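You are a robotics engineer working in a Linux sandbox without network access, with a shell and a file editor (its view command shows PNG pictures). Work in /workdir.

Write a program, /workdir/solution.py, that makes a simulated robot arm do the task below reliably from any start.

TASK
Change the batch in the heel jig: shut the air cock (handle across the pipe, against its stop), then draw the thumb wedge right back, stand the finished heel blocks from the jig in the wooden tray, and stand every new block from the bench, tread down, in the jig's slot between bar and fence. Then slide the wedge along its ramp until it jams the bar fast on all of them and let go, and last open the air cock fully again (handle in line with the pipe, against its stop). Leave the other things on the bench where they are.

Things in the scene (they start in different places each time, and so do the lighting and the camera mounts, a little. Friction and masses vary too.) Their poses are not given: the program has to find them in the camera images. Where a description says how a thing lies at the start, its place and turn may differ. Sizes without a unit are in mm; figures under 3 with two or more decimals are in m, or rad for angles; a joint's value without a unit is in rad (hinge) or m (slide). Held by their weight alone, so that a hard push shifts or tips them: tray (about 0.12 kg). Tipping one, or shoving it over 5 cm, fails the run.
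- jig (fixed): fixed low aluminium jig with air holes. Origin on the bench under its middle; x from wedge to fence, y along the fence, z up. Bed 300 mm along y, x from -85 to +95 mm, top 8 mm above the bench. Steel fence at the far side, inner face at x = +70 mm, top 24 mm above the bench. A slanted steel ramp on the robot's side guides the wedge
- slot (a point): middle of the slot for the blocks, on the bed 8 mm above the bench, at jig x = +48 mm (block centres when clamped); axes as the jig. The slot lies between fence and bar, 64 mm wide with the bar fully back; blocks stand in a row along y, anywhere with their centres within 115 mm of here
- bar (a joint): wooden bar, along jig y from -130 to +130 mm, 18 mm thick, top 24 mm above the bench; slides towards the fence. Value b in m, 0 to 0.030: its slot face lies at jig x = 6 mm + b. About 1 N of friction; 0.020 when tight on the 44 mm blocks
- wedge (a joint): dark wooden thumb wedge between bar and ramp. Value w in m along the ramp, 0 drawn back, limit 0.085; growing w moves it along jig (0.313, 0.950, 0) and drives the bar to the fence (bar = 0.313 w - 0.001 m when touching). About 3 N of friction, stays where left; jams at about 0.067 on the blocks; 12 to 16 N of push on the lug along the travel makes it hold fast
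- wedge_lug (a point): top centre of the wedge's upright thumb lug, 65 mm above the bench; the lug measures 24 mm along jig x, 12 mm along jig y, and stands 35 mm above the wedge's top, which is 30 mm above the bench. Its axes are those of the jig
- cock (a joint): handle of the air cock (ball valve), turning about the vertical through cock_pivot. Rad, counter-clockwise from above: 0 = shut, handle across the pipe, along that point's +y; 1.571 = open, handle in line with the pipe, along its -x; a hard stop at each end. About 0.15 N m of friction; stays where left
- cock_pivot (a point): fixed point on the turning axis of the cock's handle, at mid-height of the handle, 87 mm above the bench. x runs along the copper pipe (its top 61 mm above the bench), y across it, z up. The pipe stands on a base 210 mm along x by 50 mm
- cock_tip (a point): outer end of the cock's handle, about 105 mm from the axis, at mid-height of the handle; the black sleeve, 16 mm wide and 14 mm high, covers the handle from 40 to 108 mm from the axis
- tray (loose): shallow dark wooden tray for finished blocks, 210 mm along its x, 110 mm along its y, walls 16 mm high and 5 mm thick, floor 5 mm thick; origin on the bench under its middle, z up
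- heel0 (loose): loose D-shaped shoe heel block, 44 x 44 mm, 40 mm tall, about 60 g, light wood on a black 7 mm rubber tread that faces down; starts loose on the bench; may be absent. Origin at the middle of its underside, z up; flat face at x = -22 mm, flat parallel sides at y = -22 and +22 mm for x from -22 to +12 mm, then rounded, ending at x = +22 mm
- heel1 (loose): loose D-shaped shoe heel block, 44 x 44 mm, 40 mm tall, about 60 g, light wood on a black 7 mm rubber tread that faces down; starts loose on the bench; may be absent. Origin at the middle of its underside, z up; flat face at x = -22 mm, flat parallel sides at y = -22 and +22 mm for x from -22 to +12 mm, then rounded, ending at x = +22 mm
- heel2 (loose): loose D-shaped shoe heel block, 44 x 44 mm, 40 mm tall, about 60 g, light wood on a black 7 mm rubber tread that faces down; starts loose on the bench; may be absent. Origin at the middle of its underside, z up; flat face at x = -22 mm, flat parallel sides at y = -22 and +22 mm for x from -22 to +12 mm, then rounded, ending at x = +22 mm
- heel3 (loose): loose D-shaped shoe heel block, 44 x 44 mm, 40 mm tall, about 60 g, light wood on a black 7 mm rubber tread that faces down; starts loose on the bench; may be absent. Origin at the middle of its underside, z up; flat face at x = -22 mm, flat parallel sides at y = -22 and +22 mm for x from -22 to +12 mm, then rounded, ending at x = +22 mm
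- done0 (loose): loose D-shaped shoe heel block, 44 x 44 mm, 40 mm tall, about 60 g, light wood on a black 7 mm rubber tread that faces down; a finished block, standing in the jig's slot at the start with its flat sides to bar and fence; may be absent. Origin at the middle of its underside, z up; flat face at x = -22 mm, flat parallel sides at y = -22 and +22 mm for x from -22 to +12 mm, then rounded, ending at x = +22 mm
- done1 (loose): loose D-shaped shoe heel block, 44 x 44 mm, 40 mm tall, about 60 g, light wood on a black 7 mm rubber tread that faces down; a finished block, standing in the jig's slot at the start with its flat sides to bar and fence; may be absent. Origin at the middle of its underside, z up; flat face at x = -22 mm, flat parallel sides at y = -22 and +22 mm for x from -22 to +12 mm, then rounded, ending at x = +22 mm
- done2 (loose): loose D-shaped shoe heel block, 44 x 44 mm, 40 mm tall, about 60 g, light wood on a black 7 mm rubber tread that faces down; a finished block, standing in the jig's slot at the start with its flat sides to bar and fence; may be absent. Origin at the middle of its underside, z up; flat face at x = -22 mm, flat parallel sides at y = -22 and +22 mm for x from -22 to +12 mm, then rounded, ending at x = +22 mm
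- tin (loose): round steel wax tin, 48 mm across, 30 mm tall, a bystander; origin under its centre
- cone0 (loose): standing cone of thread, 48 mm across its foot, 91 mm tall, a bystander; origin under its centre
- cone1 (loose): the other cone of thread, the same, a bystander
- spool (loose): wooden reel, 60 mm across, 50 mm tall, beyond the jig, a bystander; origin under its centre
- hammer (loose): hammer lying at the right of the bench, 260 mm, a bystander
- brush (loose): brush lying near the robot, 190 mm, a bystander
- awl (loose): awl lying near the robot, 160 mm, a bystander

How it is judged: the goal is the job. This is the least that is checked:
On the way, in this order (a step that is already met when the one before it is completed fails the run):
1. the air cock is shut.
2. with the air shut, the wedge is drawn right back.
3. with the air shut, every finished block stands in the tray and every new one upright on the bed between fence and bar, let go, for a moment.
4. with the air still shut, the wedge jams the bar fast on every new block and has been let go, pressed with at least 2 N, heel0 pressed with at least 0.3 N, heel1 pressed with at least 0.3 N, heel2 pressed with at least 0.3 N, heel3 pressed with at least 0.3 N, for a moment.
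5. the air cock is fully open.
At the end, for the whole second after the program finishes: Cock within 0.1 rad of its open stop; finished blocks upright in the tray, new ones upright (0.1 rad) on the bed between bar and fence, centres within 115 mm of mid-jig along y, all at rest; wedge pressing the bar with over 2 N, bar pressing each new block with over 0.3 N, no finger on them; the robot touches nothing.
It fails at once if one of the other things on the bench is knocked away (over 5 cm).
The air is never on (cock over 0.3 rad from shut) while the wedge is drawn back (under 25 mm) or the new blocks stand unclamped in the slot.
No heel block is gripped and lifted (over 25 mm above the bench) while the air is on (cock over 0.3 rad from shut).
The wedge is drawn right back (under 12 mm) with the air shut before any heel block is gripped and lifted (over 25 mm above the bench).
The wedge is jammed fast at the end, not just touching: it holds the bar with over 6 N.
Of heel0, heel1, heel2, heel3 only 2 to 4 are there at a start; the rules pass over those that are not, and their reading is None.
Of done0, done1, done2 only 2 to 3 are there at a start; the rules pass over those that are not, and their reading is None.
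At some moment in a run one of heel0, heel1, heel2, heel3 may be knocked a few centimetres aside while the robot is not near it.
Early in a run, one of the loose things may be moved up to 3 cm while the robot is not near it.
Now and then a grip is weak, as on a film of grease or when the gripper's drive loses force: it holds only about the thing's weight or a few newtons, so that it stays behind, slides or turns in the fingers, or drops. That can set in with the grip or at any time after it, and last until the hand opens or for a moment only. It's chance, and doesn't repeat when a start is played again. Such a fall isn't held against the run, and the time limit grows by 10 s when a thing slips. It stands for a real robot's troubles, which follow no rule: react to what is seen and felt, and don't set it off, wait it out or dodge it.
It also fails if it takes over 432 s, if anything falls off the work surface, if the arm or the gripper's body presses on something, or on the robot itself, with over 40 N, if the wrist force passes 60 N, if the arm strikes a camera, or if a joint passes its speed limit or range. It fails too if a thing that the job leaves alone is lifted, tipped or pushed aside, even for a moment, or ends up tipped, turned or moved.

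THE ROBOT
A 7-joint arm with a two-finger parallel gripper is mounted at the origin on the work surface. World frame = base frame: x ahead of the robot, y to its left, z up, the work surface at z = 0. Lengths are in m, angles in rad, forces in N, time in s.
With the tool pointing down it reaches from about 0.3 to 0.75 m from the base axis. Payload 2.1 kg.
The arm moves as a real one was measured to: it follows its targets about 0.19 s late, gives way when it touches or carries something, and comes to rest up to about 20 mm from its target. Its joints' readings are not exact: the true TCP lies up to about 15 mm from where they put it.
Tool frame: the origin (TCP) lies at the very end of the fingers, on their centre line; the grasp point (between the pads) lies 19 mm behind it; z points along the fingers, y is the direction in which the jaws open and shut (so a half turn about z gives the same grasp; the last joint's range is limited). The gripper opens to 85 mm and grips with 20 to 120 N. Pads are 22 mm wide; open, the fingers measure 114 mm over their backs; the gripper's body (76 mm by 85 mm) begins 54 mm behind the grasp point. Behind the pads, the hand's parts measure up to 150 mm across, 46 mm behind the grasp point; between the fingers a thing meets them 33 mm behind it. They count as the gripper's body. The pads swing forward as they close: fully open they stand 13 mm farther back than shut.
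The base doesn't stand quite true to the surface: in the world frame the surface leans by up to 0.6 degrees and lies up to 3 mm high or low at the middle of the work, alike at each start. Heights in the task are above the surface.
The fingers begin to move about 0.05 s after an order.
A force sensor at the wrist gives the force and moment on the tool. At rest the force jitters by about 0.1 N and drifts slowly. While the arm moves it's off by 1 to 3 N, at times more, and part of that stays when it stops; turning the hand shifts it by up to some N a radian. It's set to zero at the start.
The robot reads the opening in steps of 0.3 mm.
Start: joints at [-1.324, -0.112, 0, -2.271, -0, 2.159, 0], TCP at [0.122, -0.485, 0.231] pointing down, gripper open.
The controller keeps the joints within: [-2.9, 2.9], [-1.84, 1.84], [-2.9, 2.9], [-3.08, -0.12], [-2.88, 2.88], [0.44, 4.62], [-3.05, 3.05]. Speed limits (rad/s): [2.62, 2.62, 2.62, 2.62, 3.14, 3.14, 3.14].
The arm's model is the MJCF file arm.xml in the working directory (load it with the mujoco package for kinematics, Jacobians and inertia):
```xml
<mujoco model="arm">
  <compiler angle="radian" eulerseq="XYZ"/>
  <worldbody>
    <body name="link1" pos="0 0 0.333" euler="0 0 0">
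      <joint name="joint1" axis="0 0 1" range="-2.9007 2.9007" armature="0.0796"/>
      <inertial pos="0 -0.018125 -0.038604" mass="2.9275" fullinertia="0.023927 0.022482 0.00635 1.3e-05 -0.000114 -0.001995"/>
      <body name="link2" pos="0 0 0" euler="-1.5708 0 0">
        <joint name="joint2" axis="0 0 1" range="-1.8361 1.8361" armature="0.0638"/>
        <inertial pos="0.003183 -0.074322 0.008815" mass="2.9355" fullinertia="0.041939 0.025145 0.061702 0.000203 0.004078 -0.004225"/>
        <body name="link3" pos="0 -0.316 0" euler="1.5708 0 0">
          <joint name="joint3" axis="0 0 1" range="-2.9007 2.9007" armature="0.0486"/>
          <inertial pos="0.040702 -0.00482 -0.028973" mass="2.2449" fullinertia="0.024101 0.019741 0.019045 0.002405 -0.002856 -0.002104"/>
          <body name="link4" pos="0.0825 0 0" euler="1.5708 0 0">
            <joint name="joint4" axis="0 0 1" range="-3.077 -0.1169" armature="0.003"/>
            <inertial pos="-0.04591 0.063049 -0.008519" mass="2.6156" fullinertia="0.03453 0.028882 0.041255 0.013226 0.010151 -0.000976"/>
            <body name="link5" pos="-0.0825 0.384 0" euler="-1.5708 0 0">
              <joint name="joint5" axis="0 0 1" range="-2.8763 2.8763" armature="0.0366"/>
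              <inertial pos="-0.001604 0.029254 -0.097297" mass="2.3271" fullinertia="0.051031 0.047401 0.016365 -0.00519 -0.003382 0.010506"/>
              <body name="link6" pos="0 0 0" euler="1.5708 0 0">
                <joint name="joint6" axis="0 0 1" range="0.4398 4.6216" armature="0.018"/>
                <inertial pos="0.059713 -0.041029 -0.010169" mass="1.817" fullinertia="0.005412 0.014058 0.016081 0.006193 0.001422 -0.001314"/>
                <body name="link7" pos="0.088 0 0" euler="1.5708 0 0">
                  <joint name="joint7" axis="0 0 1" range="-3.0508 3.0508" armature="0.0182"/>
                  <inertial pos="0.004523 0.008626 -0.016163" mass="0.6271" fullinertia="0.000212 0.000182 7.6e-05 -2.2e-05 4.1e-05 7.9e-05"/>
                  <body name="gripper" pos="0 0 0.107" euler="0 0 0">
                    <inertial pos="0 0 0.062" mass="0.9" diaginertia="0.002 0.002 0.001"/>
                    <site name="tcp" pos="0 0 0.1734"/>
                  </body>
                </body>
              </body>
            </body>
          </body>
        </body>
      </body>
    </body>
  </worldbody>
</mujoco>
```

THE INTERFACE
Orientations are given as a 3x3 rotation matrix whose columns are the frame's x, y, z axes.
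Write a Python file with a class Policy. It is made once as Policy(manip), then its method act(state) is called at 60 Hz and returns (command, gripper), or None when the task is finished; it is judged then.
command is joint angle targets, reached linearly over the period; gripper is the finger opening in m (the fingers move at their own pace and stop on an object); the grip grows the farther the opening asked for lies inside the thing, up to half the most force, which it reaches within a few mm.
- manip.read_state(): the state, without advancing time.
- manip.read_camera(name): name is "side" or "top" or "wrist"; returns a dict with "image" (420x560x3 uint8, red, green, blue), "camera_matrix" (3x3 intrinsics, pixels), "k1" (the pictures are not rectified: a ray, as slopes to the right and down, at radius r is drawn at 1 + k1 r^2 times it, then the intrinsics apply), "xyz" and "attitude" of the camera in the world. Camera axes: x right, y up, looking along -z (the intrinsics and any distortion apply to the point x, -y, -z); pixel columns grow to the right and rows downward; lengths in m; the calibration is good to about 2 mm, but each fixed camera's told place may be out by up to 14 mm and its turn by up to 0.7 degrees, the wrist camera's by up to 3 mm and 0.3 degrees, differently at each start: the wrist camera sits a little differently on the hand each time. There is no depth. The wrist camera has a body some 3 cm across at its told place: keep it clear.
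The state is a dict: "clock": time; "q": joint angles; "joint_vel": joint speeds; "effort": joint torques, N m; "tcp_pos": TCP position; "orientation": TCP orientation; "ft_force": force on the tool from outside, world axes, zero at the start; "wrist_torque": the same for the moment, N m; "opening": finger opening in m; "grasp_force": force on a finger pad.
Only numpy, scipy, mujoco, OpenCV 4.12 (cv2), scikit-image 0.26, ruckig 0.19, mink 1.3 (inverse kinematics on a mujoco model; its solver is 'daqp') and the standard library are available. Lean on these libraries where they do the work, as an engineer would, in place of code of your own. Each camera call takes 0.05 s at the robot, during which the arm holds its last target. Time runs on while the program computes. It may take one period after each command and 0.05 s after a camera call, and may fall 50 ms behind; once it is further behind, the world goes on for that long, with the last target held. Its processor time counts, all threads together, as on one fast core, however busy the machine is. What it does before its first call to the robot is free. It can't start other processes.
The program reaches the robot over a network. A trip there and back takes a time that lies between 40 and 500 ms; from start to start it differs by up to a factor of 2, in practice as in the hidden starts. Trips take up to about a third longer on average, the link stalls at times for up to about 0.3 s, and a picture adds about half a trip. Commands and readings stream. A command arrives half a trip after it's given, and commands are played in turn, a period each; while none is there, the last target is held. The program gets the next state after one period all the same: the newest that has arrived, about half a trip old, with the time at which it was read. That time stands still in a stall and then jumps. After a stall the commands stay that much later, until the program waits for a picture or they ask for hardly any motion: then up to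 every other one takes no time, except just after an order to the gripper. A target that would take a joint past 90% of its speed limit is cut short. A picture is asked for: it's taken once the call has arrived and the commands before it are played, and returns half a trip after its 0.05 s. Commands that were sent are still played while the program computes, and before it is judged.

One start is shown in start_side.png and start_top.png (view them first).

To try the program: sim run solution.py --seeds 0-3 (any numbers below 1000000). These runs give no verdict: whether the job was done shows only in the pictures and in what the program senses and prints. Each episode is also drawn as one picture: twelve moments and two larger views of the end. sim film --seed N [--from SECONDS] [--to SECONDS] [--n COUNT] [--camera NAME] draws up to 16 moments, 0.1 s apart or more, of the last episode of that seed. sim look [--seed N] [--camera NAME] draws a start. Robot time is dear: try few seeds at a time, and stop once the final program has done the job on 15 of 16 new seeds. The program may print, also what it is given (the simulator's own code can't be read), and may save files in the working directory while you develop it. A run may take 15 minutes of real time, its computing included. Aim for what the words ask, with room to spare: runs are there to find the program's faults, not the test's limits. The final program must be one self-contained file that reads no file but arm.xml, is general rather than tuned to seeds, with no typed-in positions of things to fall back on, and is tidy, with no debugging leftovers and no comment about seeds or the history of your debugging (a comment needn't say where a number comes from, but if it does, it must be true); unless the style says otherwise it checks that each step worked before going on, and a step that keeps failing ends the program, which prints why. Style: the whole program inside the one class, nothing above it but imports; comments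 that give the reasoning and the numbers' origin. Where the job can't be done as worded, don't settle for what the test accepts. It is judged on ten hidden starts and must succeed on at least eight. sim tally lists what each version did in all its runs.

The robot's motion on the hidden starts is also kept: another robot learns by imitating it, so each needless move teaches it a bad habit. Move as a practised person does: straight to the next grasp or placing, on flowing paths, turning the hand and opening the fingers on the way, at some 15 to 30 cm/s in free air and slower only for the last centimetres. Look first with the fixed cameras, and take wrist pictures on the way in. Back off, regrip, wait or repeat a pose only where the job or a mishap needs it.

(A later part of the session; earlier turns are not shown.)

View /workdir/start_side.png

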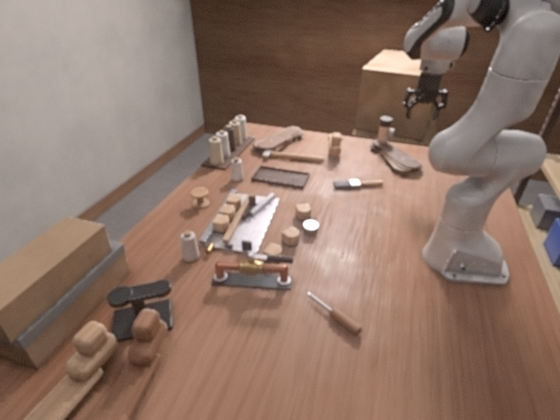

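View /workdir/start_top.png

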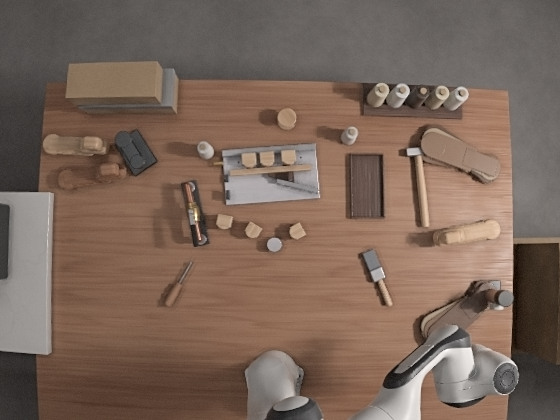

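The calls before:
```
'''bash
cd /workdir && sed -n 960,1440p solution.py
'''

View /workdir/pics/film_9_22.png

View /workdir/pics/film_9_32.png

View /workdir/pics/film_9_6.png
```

```text

    def stop_and_look(self):
        yield from self.arrive()
        return self.look_wrist()

    # ------------------------------------------------------------------ the air cock

    def on_handle(self, angle, radius, height):
        """Hand pose over the handle, jaws across it and camera on the side of its tip."""
        point = self.apply(self.cock.pose @ self.frame(yaw=angle), [0, radius, height])
        # If the quarter turn would run the last joint out of range, hold it the other way round.
        bearing = np.arctan2(*self.cock.pose[1::-1, 3])
        halfway = self.heading(self.cock.pose) - self.OPEN / 2
        if self.cock_halfway is None:
            swing = self.wrap(halfway - bearing)
            self.cock_halfway = bearing + (swing if abs(swing) < 2 else self.wrap(swing, np.pi))
        halfway = self.cock_halfway + self.wrap(halfway - self.cock_halfway, np.pi)
        return np.r_[point, halfway + angle - self.OPEN / 2, 0, 0]

    def turn_cock(self, goal, name):
        cock = self.cock
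        way = 1 if goal else -1
        for _ in range(self.TRIES):
            yield from self.travel(self.on_handle(cock.joints[0], 0.045, 0.17), 0.085)
            if not self.locate_cock((yield from self.stop_and_look())):
                continue
            start = cock.joints[0]
            # The fingertips go 6 mm below the sleeve, which leaves 13 mm to the pipe.
            yield from self.glide(self.on_handle(start, 0.07, 0.11), self.NEAR, 0.046)
            yield from self.glide(self.on_handle(start, 0.07, 0.074), 0.1)
            felt = 0.0
            if (yield from self.grip(0.016)):
                try:
                    self.watch = lambda: self.holds(0.016)
                    for angle in np.linspace(start, goal + 0.02 * way, 2 + int(abs(goal - start) / 0.075))[1:]:
                        tangent = -way * (cock.pose @ self.frame(yaw=angle))[:3, 0]
                        # 0.15 N m of friction is 2 N at the grip.
                        yield from self.glide(self.on_handle(angle, 0.07, 0.074), 0.09, force=2 * tangent)
                    felt = yield from self.press(tangent, 6, 4)
                except InterruptedError:
                    self.watch = None
                    yield from self.settle()
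            x, y, _ = self.apply(np.linalg.inv(cock.pose), self.state["tcp_pos"])
            cock.joints[0] = np.clip(np.arctan2(-x, y), 0, self.OPEN)
            yield from self.let_go(0.046, 0.04 * self.UP)
            if felt >= 4 and abs(np.arctan2(-x, y) - goal) < 0.08:
                cock.joints[0] = goal
                return
            print(f"The cock's handle isn't felt against its stop ({felt:.1f} N); trying again.")
        raise RuntimeError(f"couldn't {name} the air cock")

    # ------------------------------------------------------------------ the wedge

    def over_jig(self, local):
        """Hand pose at a point of the jig's frame with the jaws across the slot."""
        return np.r_[self.apply(self.jig.pose, local), self.heading(self.jig.pose) - np.pi / 2, 0, 0]

    def on_lug(self, travel, height):
        return self.over_jig([*(self.LUG + travel * self.TRAVEL)[:2], height])

    def view_jig(self, height=0.17):
        """Look from where wedge, bar and the whole slot are in the picture, on the way to the lug."""
        for _ in range(self.TRIES):
            yield from self.travel(self.over_jig([-0.015, -0.06, height]), 0.06)
            view = yield from self.stop_and_look()
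            if self.locate_jig(view, seek_wedge=True):
                return view
            height += 0.02
        raise RuntimeError("the wrist camera doesn't show the jig")

    def slide_wedge(self, goal, force, least):
        """Take the lug across its 24 mm, slide it and lean on it; return the force and the travel."""
        start = self.jig.joints[1]
        direction = self.jig.pose[:3, :3] @ self.TRAVEL * (1 if goal else -1)
        # The fingertips stay level with the tops of the blocks, which stand close beside the lug.
        yield from self.glide(self.on_lug(start, 0.08), 0.2, 0.04)
        yield from self.glide(self.on_lug(start, 0.046), 0.1)
        felt = 0.0
        if (yield from self.grip(0.024)):
            try:
                self.watch = lambda: self.holds(0.024)
                yield from self.glide(force=3.5 * direction)
                yield from self.glide(self.on_lug(goal + np.clip(start - goal, -0.008, 0.008), 0.046), 0.08)
                yield from self.glide(self.on_lug(goal, 0.046), 0.03)
                felt = yield from self.press(direction, force, least)
            except InterruptedError:
                self.watch = None
                yield from self.glide(force=0.1 * direction)
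                yield from self.settle()
        reached = (self.apply(np.linalg.inv(self.jig.pose), self.state["tcp_pos"]) - self.LUG) @ self.TRAVEL
        self.jig.joints[1] = np.clip(reached, 0, self.JAMMED)
        yield from self.let_go(0.04, 0.035 * self.UP)
        return felt, reached

    def draw_wedge(self):
        for _ in range(self.TRIES):
            yield from self.view_jig()
            felt, reached = yield from self.slide_wedge(0.0, 8, 6)
            if felt >= 6 and reached < 0.006:
                return
            print(f"The wedge stopped {1000 * reached:.0f} mm from its end ({felt:.1f} N); trying again.")
        raise RuntimeError("couldn't draw the wedge back")

    def jam_wedge(self):
        """Starts from a look at the jig; returns False if the bar stops short of the blocks' 44 mm."""
        for _ in range(self.TRIES):
            felt, reached = yield from self.slide_wedge(self.JAMMED, 15, 13)
            self.jig.joints[0] = max(self.jig.joints[0], 0.313 * self.jig.joints[1] - 0.001)
            for block in self.blocks:
                if not block.finished:
                    local = np.linalg.inv(self.jig.pose) @ block.pose
                    local[0, 3] = max(local[0, 3], self.jig.joints[0] + 0.028)
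                    block.pose = self.jig.pose @ local
            view = yield from self.view_jig(0.13)
            if felt >= 13:
                return self.inspect(view, False) and self.jig.joints[1] > self.JAMMED - 0.005
            print(f"The wedge took only {felt:.1f} N at {1000 * reached:.0f} mm; trying again.")
        raise RuntimeError("couldn't jam the wedge")

    # ------------------------------------------------------------------ the blocks

    def row(self, block):
        """The row a block is to join, as a frame with y along it, and the others' places in it."""
        if block.finished:
            # At 68 mm a finger fits between two blocks, and the end ones are 10 mm from the walls.
            frame, pitch, end = self.tray.pose @ self.frame(z=0.025, yaw=np.pi / 2), 0.068, 0.069
        else:
            middle = (0.006 + max(0, self.jig.joints[0]) + 0.070) / 2
            frame, pitch, end = self.jig.pose @ self.frame(middle, 0, 0.028), 0.057, 0.104
        batch = [b for b in self.blocks if b.finished == block.finished and b is not block]
        places = self.apply(np.linalg.inv(frame), [b.pose[:3, 3] for b in batch])
        taken = [y for x, y, _ in places if abs(x) < 0.04 and abs(y) < end + 0.05]
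        return SimpleNamespace(frame=frame, pitch=pitch, end=end, taken=taken, count=len(batch) + 1)

    @staticmethod
    def row_fills(row, y):
        """Whether, with a block at y, the rest of its batch can still be put in with 8 mm gaps."""
        taken = [*row.taken, y]
        for place in np.arange(-row.end, row.end + 0.001, 0.002):
            if np.abs(np.subtract(taken, place)).min() > 0.052:
                taken.append(place)
        return len(taken) >= row.count

    def next_spot(self, block):
        """Rows fill from +y, the camera's side of the hand, and give way to a block that has shifted."""
        row = self.row(block)

        def gap(y):
            return np.abs(np.subtract(row.taken, y)).min(initial=1)
        even = row.pitch * ((row.count - 1) / 2 - np.arange(row.count))
        wanted = next((y for y in even if gap(y) > row.pitch / 2), 0)
        options = sorted([wanted, *np.arange(-row.end, row.end + 0.001, 0.003)], key=lambda y: (
            abs(y - wanted) + 1.5 * max(0, row.pitch - gap(y)) + 100 * max(0, 0.05 - gap(y))))
        y = next((y for y in options if gap(y) > 0.05 and self.row_fills(row, y)), options[0])
        return self.apply(row.frame, [0, y, 0])

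    def skew(self, block):
        return abs(self.wrap(self.heading(block.pose) - self.heading(self.jig.pose), np.pi / 2))

    def stands_well(self, block):
        """Upright on the floor of its place, with room left for the rest; in the slot also square."""
        row = self.row(block)
        x, y, z = self.apply(np.linalg.inv(row.frame), block.pose[:3, 3])
        inside = abs(x) < 0.03 and abs(y) < 0.08 if block.finished else abs(x) < 0.014 and abs(y) < 0.109
        return (inside and abs(z) < 0.007 and block.pose[2, 2] > np.cos(0.1) and self.row_fills(row, y)
                and (block.finished or self.skew(block) < 0.12))

    def grasps(self, block):
        """(cost, hand pose) for grips on two opposite faces, upright or leaning about the jaws' axis."""
        centre, up = block.pose[:3, 3], block.pose[:3, 2]
        for axis, sign, lean in product(range(3), (1, -1), (0, 0.3, -0.3, 0.55, -0.55, 0.8, -0.8)):
            jaws = sign * block.pose[:3, axis]
            if abs(jaws[2]) > 0.6:
                continue
            down = np.array([0, 0, -1.0]) + jaws[2] * jaws
            ahead = Rotation.from_rotvec(lean * jaws).apply(down / np.linalg.norm(down))
            tool = np.eye(4)
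            tool[:3, :3] = np.c_[np.cross(jaws, ahead), jaws, ahead]
            # With the TCP at mid-height the pads hold the top 17 mm and clear bar and fence by 7 mm;
            # a leaning pad goes higher by as much as its corner dips.
            across = ahead - (ahead @ up) * up
            upright = ahead @ up < -0.6
            tool[:3, 3] = centre + (0.011 * np.linalg.norm(across) * up + 0.008 * across if upright else 0.004 * ahead)
            hand = self.hand_pose(tool)
            yaw = self.nearest_yaw(centre, hand[3], 2 * np.pi, self.aim[3])
            if yaw is not None and self.wrist_fits(tool):
                hand[3] = yaw
                # New blocks go in with their flat sides to bar and fence if they can be taken so.
                penalty = 3.0 * (axis != 1 and not block.finished)
                yield 0.5 * abs(yaw - self.aim[3]) + 2 * abs(lean) + penalty, hand

    @staticmethod
    def wrist_fits(tool):
        """Whether the wrist, 280 mm behind the TCP, is within the arm's reach."""
        return 0.25 < np.linalg.norm((tool[:3, 3] - 0.28 * tool[:3, 2])[:2]) < 0.79

    def placings(self, block, pick, grasp, spot):
        """(cost, is it the block's final place, hand pose) for putting down a block so grasped."""
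        options = []
        if abs(grasp[1, 2]) > 0.5:
            # Held by top and tread it can't be stood up, only brought out to where its sides are free.
            pitch, rest_cost = self.wrap(-np.arctan2(grasp[0, 0], -grasp[2, 0]), np.pi / 2), 22
        else:
            pitch, rest_cost = -np.arctan2(grasp[0, 2], -grasp[2, 2]), 10     # with the block upright
            if abs(pitch) > 0.9:
                pitch, rest_cost = self.wrap(pitch, np.pi / 2), 16            # a quarter turn for now
            elif block.finished:
                options = [(0, True, spot, self.heading(self.tray.pose) + k * np.pi / 2) for k in range(4)]
            else:
                options = [(1.5 * k, True, spot, self.over_jig(np.zeros(3))[3] + k * np.pi) for k in range(2)]
        options += [(rest_cost, False, point, pick[3]) for point in self.open_places(block)]
        for cost, final, point, yaw in options:
            yaw = self.nearest_yaw(point, yaw, 2 * np.pi, pick[3])
            if yaw is not None:
                tool = self.tool_frame([0, 0, 0, yaw, pitch, 0])
                tool[:3, 3] = point - tool[:3, :3] @ grasp[:3, 3]
                if self.wrist_fits(tool):
                    yield cost + 0.5 * abs(yaw - pick[3]), final, np.r_[tool[:3, 3], yaw, pitch, 0]

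    @staticmethod
    def crowding(gap):
        """Cost of passing something with under 6 mm to spare."""
        return 1500 * max(0.0, 0.006 - gap)

    def plan_placing(self, block, pick, grasp, spot, points, bound=np.inf):
        best = SimpleNamespace(cost=bound, place=None)
        for cost, final, place in sorted(self.placings(block, pick, grasp, spot), key=lambda option: option[0]):
            if cost >= best.cost:
                break
            # Brushing a block that already stands in its place does no harm, so less room will do.
            gap = 0.003 + min(self.clearance(points, self.raised(place, h), 0.052, grasp) for h in (0.002, 0.035))
            if cost + self.crowding(gap) < best.cost:
                best = SimpleNamespace(cost=cost + self.crowding(gap), gap=gap, final=final, place=place)
        return best

    def open_places(self, block):
        """Up to three places on the bench, near a fallen block, with 9 cm of room all round."""
        if not block.tumbled:
            return []
        if block.rests is None:
            centre, points = block.pose[:3, 3], self.obstacles(block)[::3]
            grid = centre + np.array(list(product(np.arange(-7, 8), np.arange(-7, 8), [0]))) * 0.035
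            grid = grid[self.within_reach(grid, -0.15) & (grid[:, 0] > 0.3) & (np.abs(grid[:, 1]) < grid[:, 0] * 0.7)
                        & ~self.over(self.jig, grid, self.bed) & ~self.over(self.tray, grid, self.tray_outline)]
            room = np.linalg.norm(grid[:, None, :2] - points[:, :2], axis=-1).min(1)
            order = np.argsort(np.linalg.norm(grid - centre, axis=1) + 20 * np.maximum(0, 0.09 - room))
            block.rests = [np.r_[point[:2], self.floor(point) + 0.021] for point in grid[order[:3]]]
        return block.rests

    def gates(self, hand):
        """Points from which to close in on a grip: above it, or to the side a leaning hand comes from."""
        back = -self.tool_frame(hand)[:3, 2]
        yield 0.0, hand + np.r_[0.03 * back / back[2], 0, 0, 0]
        if abs(hand[4]) > 0.2:
            yield 0.5, hand + np.r_[0.06 * back[:2] / np.linalg.norm(back[:2]), 0.025, 0, 0, 0]

    def plan_transfer(self, block):
        """The cheapest grip and placing: little turning and leaning, and room all the way."""
        points, spot = self.obstacles(block), self.next_spot(block)
        block.rests = None
        best = SimpleNamespace(cost=np.inf)
        for grip_cost, pick in sorted(self.grasps(block), key=lambda option: option[0]):
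            if grip_cost >= best.cost:
                break
            grasp = np.linalg.inv(self.tool_frame(pick)) @ block.pose
            ways = []
            for (gate_cost, gate), opening in product(self.gates(pick), (0.064, 0.054)):
                gap = min(self.clearance(points, pick, opening), self.clearance(points, pick, 0.044),
                          *(self.clearance(points, p, opening) for p in ((pick + gate) / 2, gate)),
                          *(self.clearance(points, self.raised(gate, h), opening, grasp) for h in (0.025, 0.06)))
                ways.append((grip_cost + gate_cost + 0.7 * (opening < 0.06) + self.crowding(gap), gap, gate, opening))
                if ways[-1][0] == grip_cost:
                    break
            cost, gap, gate, opening = min(ways, key=lambda way: way[0])
            placing = self.plan_placing(block, pick, grasp, spot, points, best.cost - cost)
            if placing.place is not None:
                best = SimpleNamespace(cost=cost + placing.cost, gap=min(gap, placing.gap), pick=pick, gate=gate,
                                       opening=opening, grasp=grasp, final=placing.final, place=placing.place)
        if not np.isfinite(best.cost):
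            raise RuntimeError("a block lies out of the arm's reach")
        return best

    def transfer(self, block, plan):
        """One try at taking a block to its place; on a mishap it is left marked as not yet there."""
        block.tries += 1
        if block.tries > 2 * self.TRIES:
            raise RuntimeError("a block can't be brought to its place")
        if block.tumbled:
            yield from self.travel(np.r_[block.pose[:2, 3], block.pose[2, 3] + 0.11, self.aim[3], 0, 0], 0.085)
        else:
            yield from self.travel(self.raised(plan.gate, 0.04), plan.opening)
        view = yield from self.stop_and_look()
        if self.over(self.jig, block.pose[:3, 3], self.bed):
            self.locate_jig(view)
        if not self.locate_block([view], block, 0.07):
            block.tumbled = True
            if not self.locate_block([view], block, 0.1):
                yield from self.search(block)
                return
        if not block.crooked and self.stands_well(block):
            block.placed, block.tumbled = True, False
            return
        self.locate_neighbours(view, block)
        plan = self.plan_transfer(block)
        if block.tumbled and block.pose[2, 2] < np.cos(0.13):
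            # A second picture, from where the grip will come, fixes how high a fallen block lies.
            yield from self.travel(self.raised(plan.gate, 0.04), 0.075)
            self.locate_block([view, (yield from self.stop_and_look())], block, 0.02)
            plan = self.plan_transfer(block)
        if plan.gap < -0.002:
            raise RuntimeError("there is no room for the fingers at a block")
        if np.linalg.norm(plan.gate[:2] - self.aim[:2]) > 0.02 or np.abs(plan.gate[3:] - self.aim[3:6]).max() > 0.4:
            yield from self.travel(self.raised(plan.gate, 0.02), plan.opening)
        yield from self.glide(plan.gate, self.NEAR, plan.opening)
        yield from self.glide(plan.pick, 0.09)
        if not (yield from self.grip(0.044)):
            print("The grip on a block isn't firm; looking again.")
            block.tumbled = not self.holds(0.044) or block.tumbled
            yield from self.let_go(plan.opening, plan.gate[:3] - plan.pick[:3])
            return
        # The jaws have centred the block; along and down the pads it is where the hand came to rest.
        plan.grasp[[0, 2], 3] = self.apply(np.linalg.inv(self.tool_pose()), block.pose[:3, 3])[[0, 2]]
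        plan.weak = False

        def still_held():
            plan.weak |= not self.firm()
            return self.holds(0.044)
        try:
            self.watch = still_held
            yield from self.lift(block, plan)
            yield from self.put_down(block, plan)
        except InterruptedError:
            print("A block slipped out of the fingers; looking for it.")
            self.watch = None
            point = self.state["tcp_pos"]
            block.pose = self.frame(*point[:2], self.floor(point) + 0.02, self.heading(block.pose))
            block.tumbled = True
            self.aim[7:] = 0
            if self.aim[2] < plan.gate[2]:
                yield from self.glide(np.r_[self.aim[:2], plan.gate[2], self.aim[3:6]])

    def lift(self, block, plan):
        gate, bar = plan.gate, self.jig.joints[0]
        local = self.apply(np.linalg.inv(self.jig.pose), block.pose[:3, 3])
        if bar > 0.003 and 0.02 < local[0] < 0.06 and abs(local[1]) < 0.13 and not block.tumbled:
            # The bar doesn't follow the wedge back; the block on its way out pushes it open.
            back = -self.jig.pose[:3, 0]
            shift = np.r_[back * (local[0] - 0.028 + 0.002), 0, 0, 0]
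            yield from self.glide(self.raised(plan.pick + shift, 0.002), 0.06, force=1.5 * back)
            yield from self.glide(self.raised(plan.pick + shift, 0.006), 0.02)
            self.jig.joints[0], self.bar_pushed, gate = 0.0, True, gate + shift
        yield from self.glide(gate, self.NEAR, force=np.array([0, 0, 0.6]))      # its weight

    def look_before_placing(self, block, plan):
        """With the block in hand: see how it hangs, where its place is, and what stands there."""
        view = yield from self.stop_and_look()
        tool = self.tool_pose()
        block.pose = tool @ plan.grasp
        if plan.weak and self.fit([view], block, [0.003, 0.003, 0.01, 0.15, 0.15, 0.02],
                                  reaches=(14, 10, 7, 5, 3, 2)) > 0.5:
            plan.grasp = np.linalg.inv(tool) @ block.pose
        view.screens = view.screens + self.bodies(block)
        if not (self.locate_tray(view, self.blocks) if block.finished else self.locate_jig(view)):
            print("The block's place isn't clear in the picture; going by the last sight of it.")
        for other in self.blocks:
            if other.placed and other.finished == block.finished and self.in_view(view, other):
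                self.locate_block([view], other, 0.045)
        placing = self.plan_placing(block, self.aim, plan.grasp, self.next_spot(block), self.obstacles(block))
        if placing.place is not None:
            plan.place, plan.final = placing.place, placing.final

    def put_down(self, block, plan):
        # A look is needed while the tray or the bar hasn't been seen as it is now, or when blocks
        # already in the slot may have been knocked along it.
        look = (not self.tray.seen_close if block.finished
                else self.bar_pushed or any(b.placed and not b.finished for b in self.blocks))
        for last in (False, True):
            yield from self.travel(self.raised(plan.place, 0.05), carrying=block)
            if plan.final and (look or plan.weak):
                yield from self.look_before_placing(block, plan)
                if np.abs((plan.place - self.aim[:6])[[0, 1, 3]] / [0.02, 0.02, 0.3]).max() > 1:
                    yield from self.travel(self.raised(plan.place, 0.05), carrying=block)
                yield from self.glide(self.raised(plan.place, 0.048))
            yield from self.glide(self.raised(plan.place, 0.014))
            yield from self.glide(plan.place, self.SLOW)
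            felt = yield from self.press(-self.UP, 2.5, 1.0)
            # Bar, fence and the tray's walls stand 11 mm or more above the floor beside them.
            high = self.state["tcp_pos"][2] - plan.place[2]
            if high < 0.008 or last or not plan.final:
                break
            print(f"A block met something {1000 * high:.0f} mm above its place; looking again.")
            yield from self.glide(self.raised(plan.place, 0.04 + high), force=np.zeros(3))
            plan.weak = True
        standing = self.tool_frame(plan.place) @ plan.grasp
        block.pose = self.frame(*standing[:3, 3], self.heading(standing))
        block.placed = plan.final and high < 0.008 and felt >= 1.0
        block.tumbled, block.crooked = not block.placed, False
        yield from self.let_go(0.054, 0.035 * self.UP)

    def in_view(self, view, block):
        top = self.apply(block.pose, self.lid.points)
        return self.in_sight(view, top, []).mean() > 0.4

    def search(self, block):
        """A block isn't where it was thought: look from higher up, then from above the whole bench."""
        centre, others = block.pose[:3, 3], [b for b in self.blocks if b is not block]
        yield from self.travel(np.r_[centre[:2], 0.25, self.aim[3], 0, 0], 0.085)
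        places = self.block_places((yield from self.stop_and_look()), centre + [0, 0, 0.01], 0.3, others)
        if not places:
            yield from self.travel(self.parked)
            yield from self.arrive()
            places = self.block_places(self.look_top(), np.array([0.5, 0, 0.035]), 0.5, others)
        if not places:
            raise RuntimeError("a block is nowhere to be seen")
        point = min(places, key=lambda place: np.linalg.norm(place - centre))
        block.pose = self.frame(*point[:2], self.floor(point) + 0.02)

    def inspect(self, view, finished):
        """Check by sight that the blocks of one kind stand well; unmark those that don't."""
        batch = [b for b in self.blocks if b.finished == finished]
        seen = [(b, self.locate_block([view], b, 0.045)) for b in batch if self.in_view(view, b)]
        for block, found in seen:
            if not (found and self.stands_well(block)):
                print("A block doesn't look right in its place; taking a closer look.")
                block.placed, block.tumbled = False, not found
        return all(block.placed for block in batch)

    def move_batch(self, finished):
        """Bring the finished blocks to the tray, or the new ones to the slot, and see them there."""
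        for _ in range(self.TRIES):
            while todo := [b for b in self.blocks if b.finished == finished and not b.placed]:
                yield from self.transfer(*self.next_block(todo))
            if finished:
                yield from self.travel(np.r_[self.aim[:2], self.tray.pose[2, 3] + 0.1, self.aim[3], 0, 0], 0.064)
                view = yield from self.stop_and_look()
            else:
                view = yield from self.view_jig()
            if self.inspect(view, finished):
                return
        raise RuntimeError("the blocks don't stand where they should")

    def next_block(self, todo):
        """A fallen block first; otherwise the nearest one that can be taken without contortions."""
        for block in todo:
            if block.tumbled:
                return block, None
        options = []
        for block in sorted(todo, key=lambda b: np.linalg.norm(b.pose[:2, 3] - self.aim[:2])):
            options.append((block, self.plan_transfer(block)))
            if options[-1][1].cost < 2.7:
                break
        return min(options, key=lambda option: option[1].cost)

    # ------------------------------------------------------------------ the job

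    def job(self):
        self.survey()
        self.calibrate_wrist()
        self.start_motion()
        self.parked = self.aim[:6].copy()
        yield from self.turn_cock(0.0, "shut")
        for _ in range(self.TRIES):
            yield from self.draw_wedge()
            if any(b.finished and not b.placed for b in self.blocks):
                yield from self.move_batch(True)
            yield from self.move_batch(False)
            if (yield from self.jam_wedge()):
                break
            print("The bar stopped short: a block stands askew. Setting it straight.")
            if all(b.placed for b in self.blocks):
                worst = max((b for b in self.blocks if not b.finished), key=self.skew)
                worst.placed, worst.crooked = False, True
        else:
            raise RuntimeError("the bar doesn't close on all the blocks")
        yield from self.turn_cock(self.OPEN, "open")
        yield from self.withdraw()
        yield from self.settle()
        print(f"Batch changed in {self.state['clock']:.0f} s.")
```

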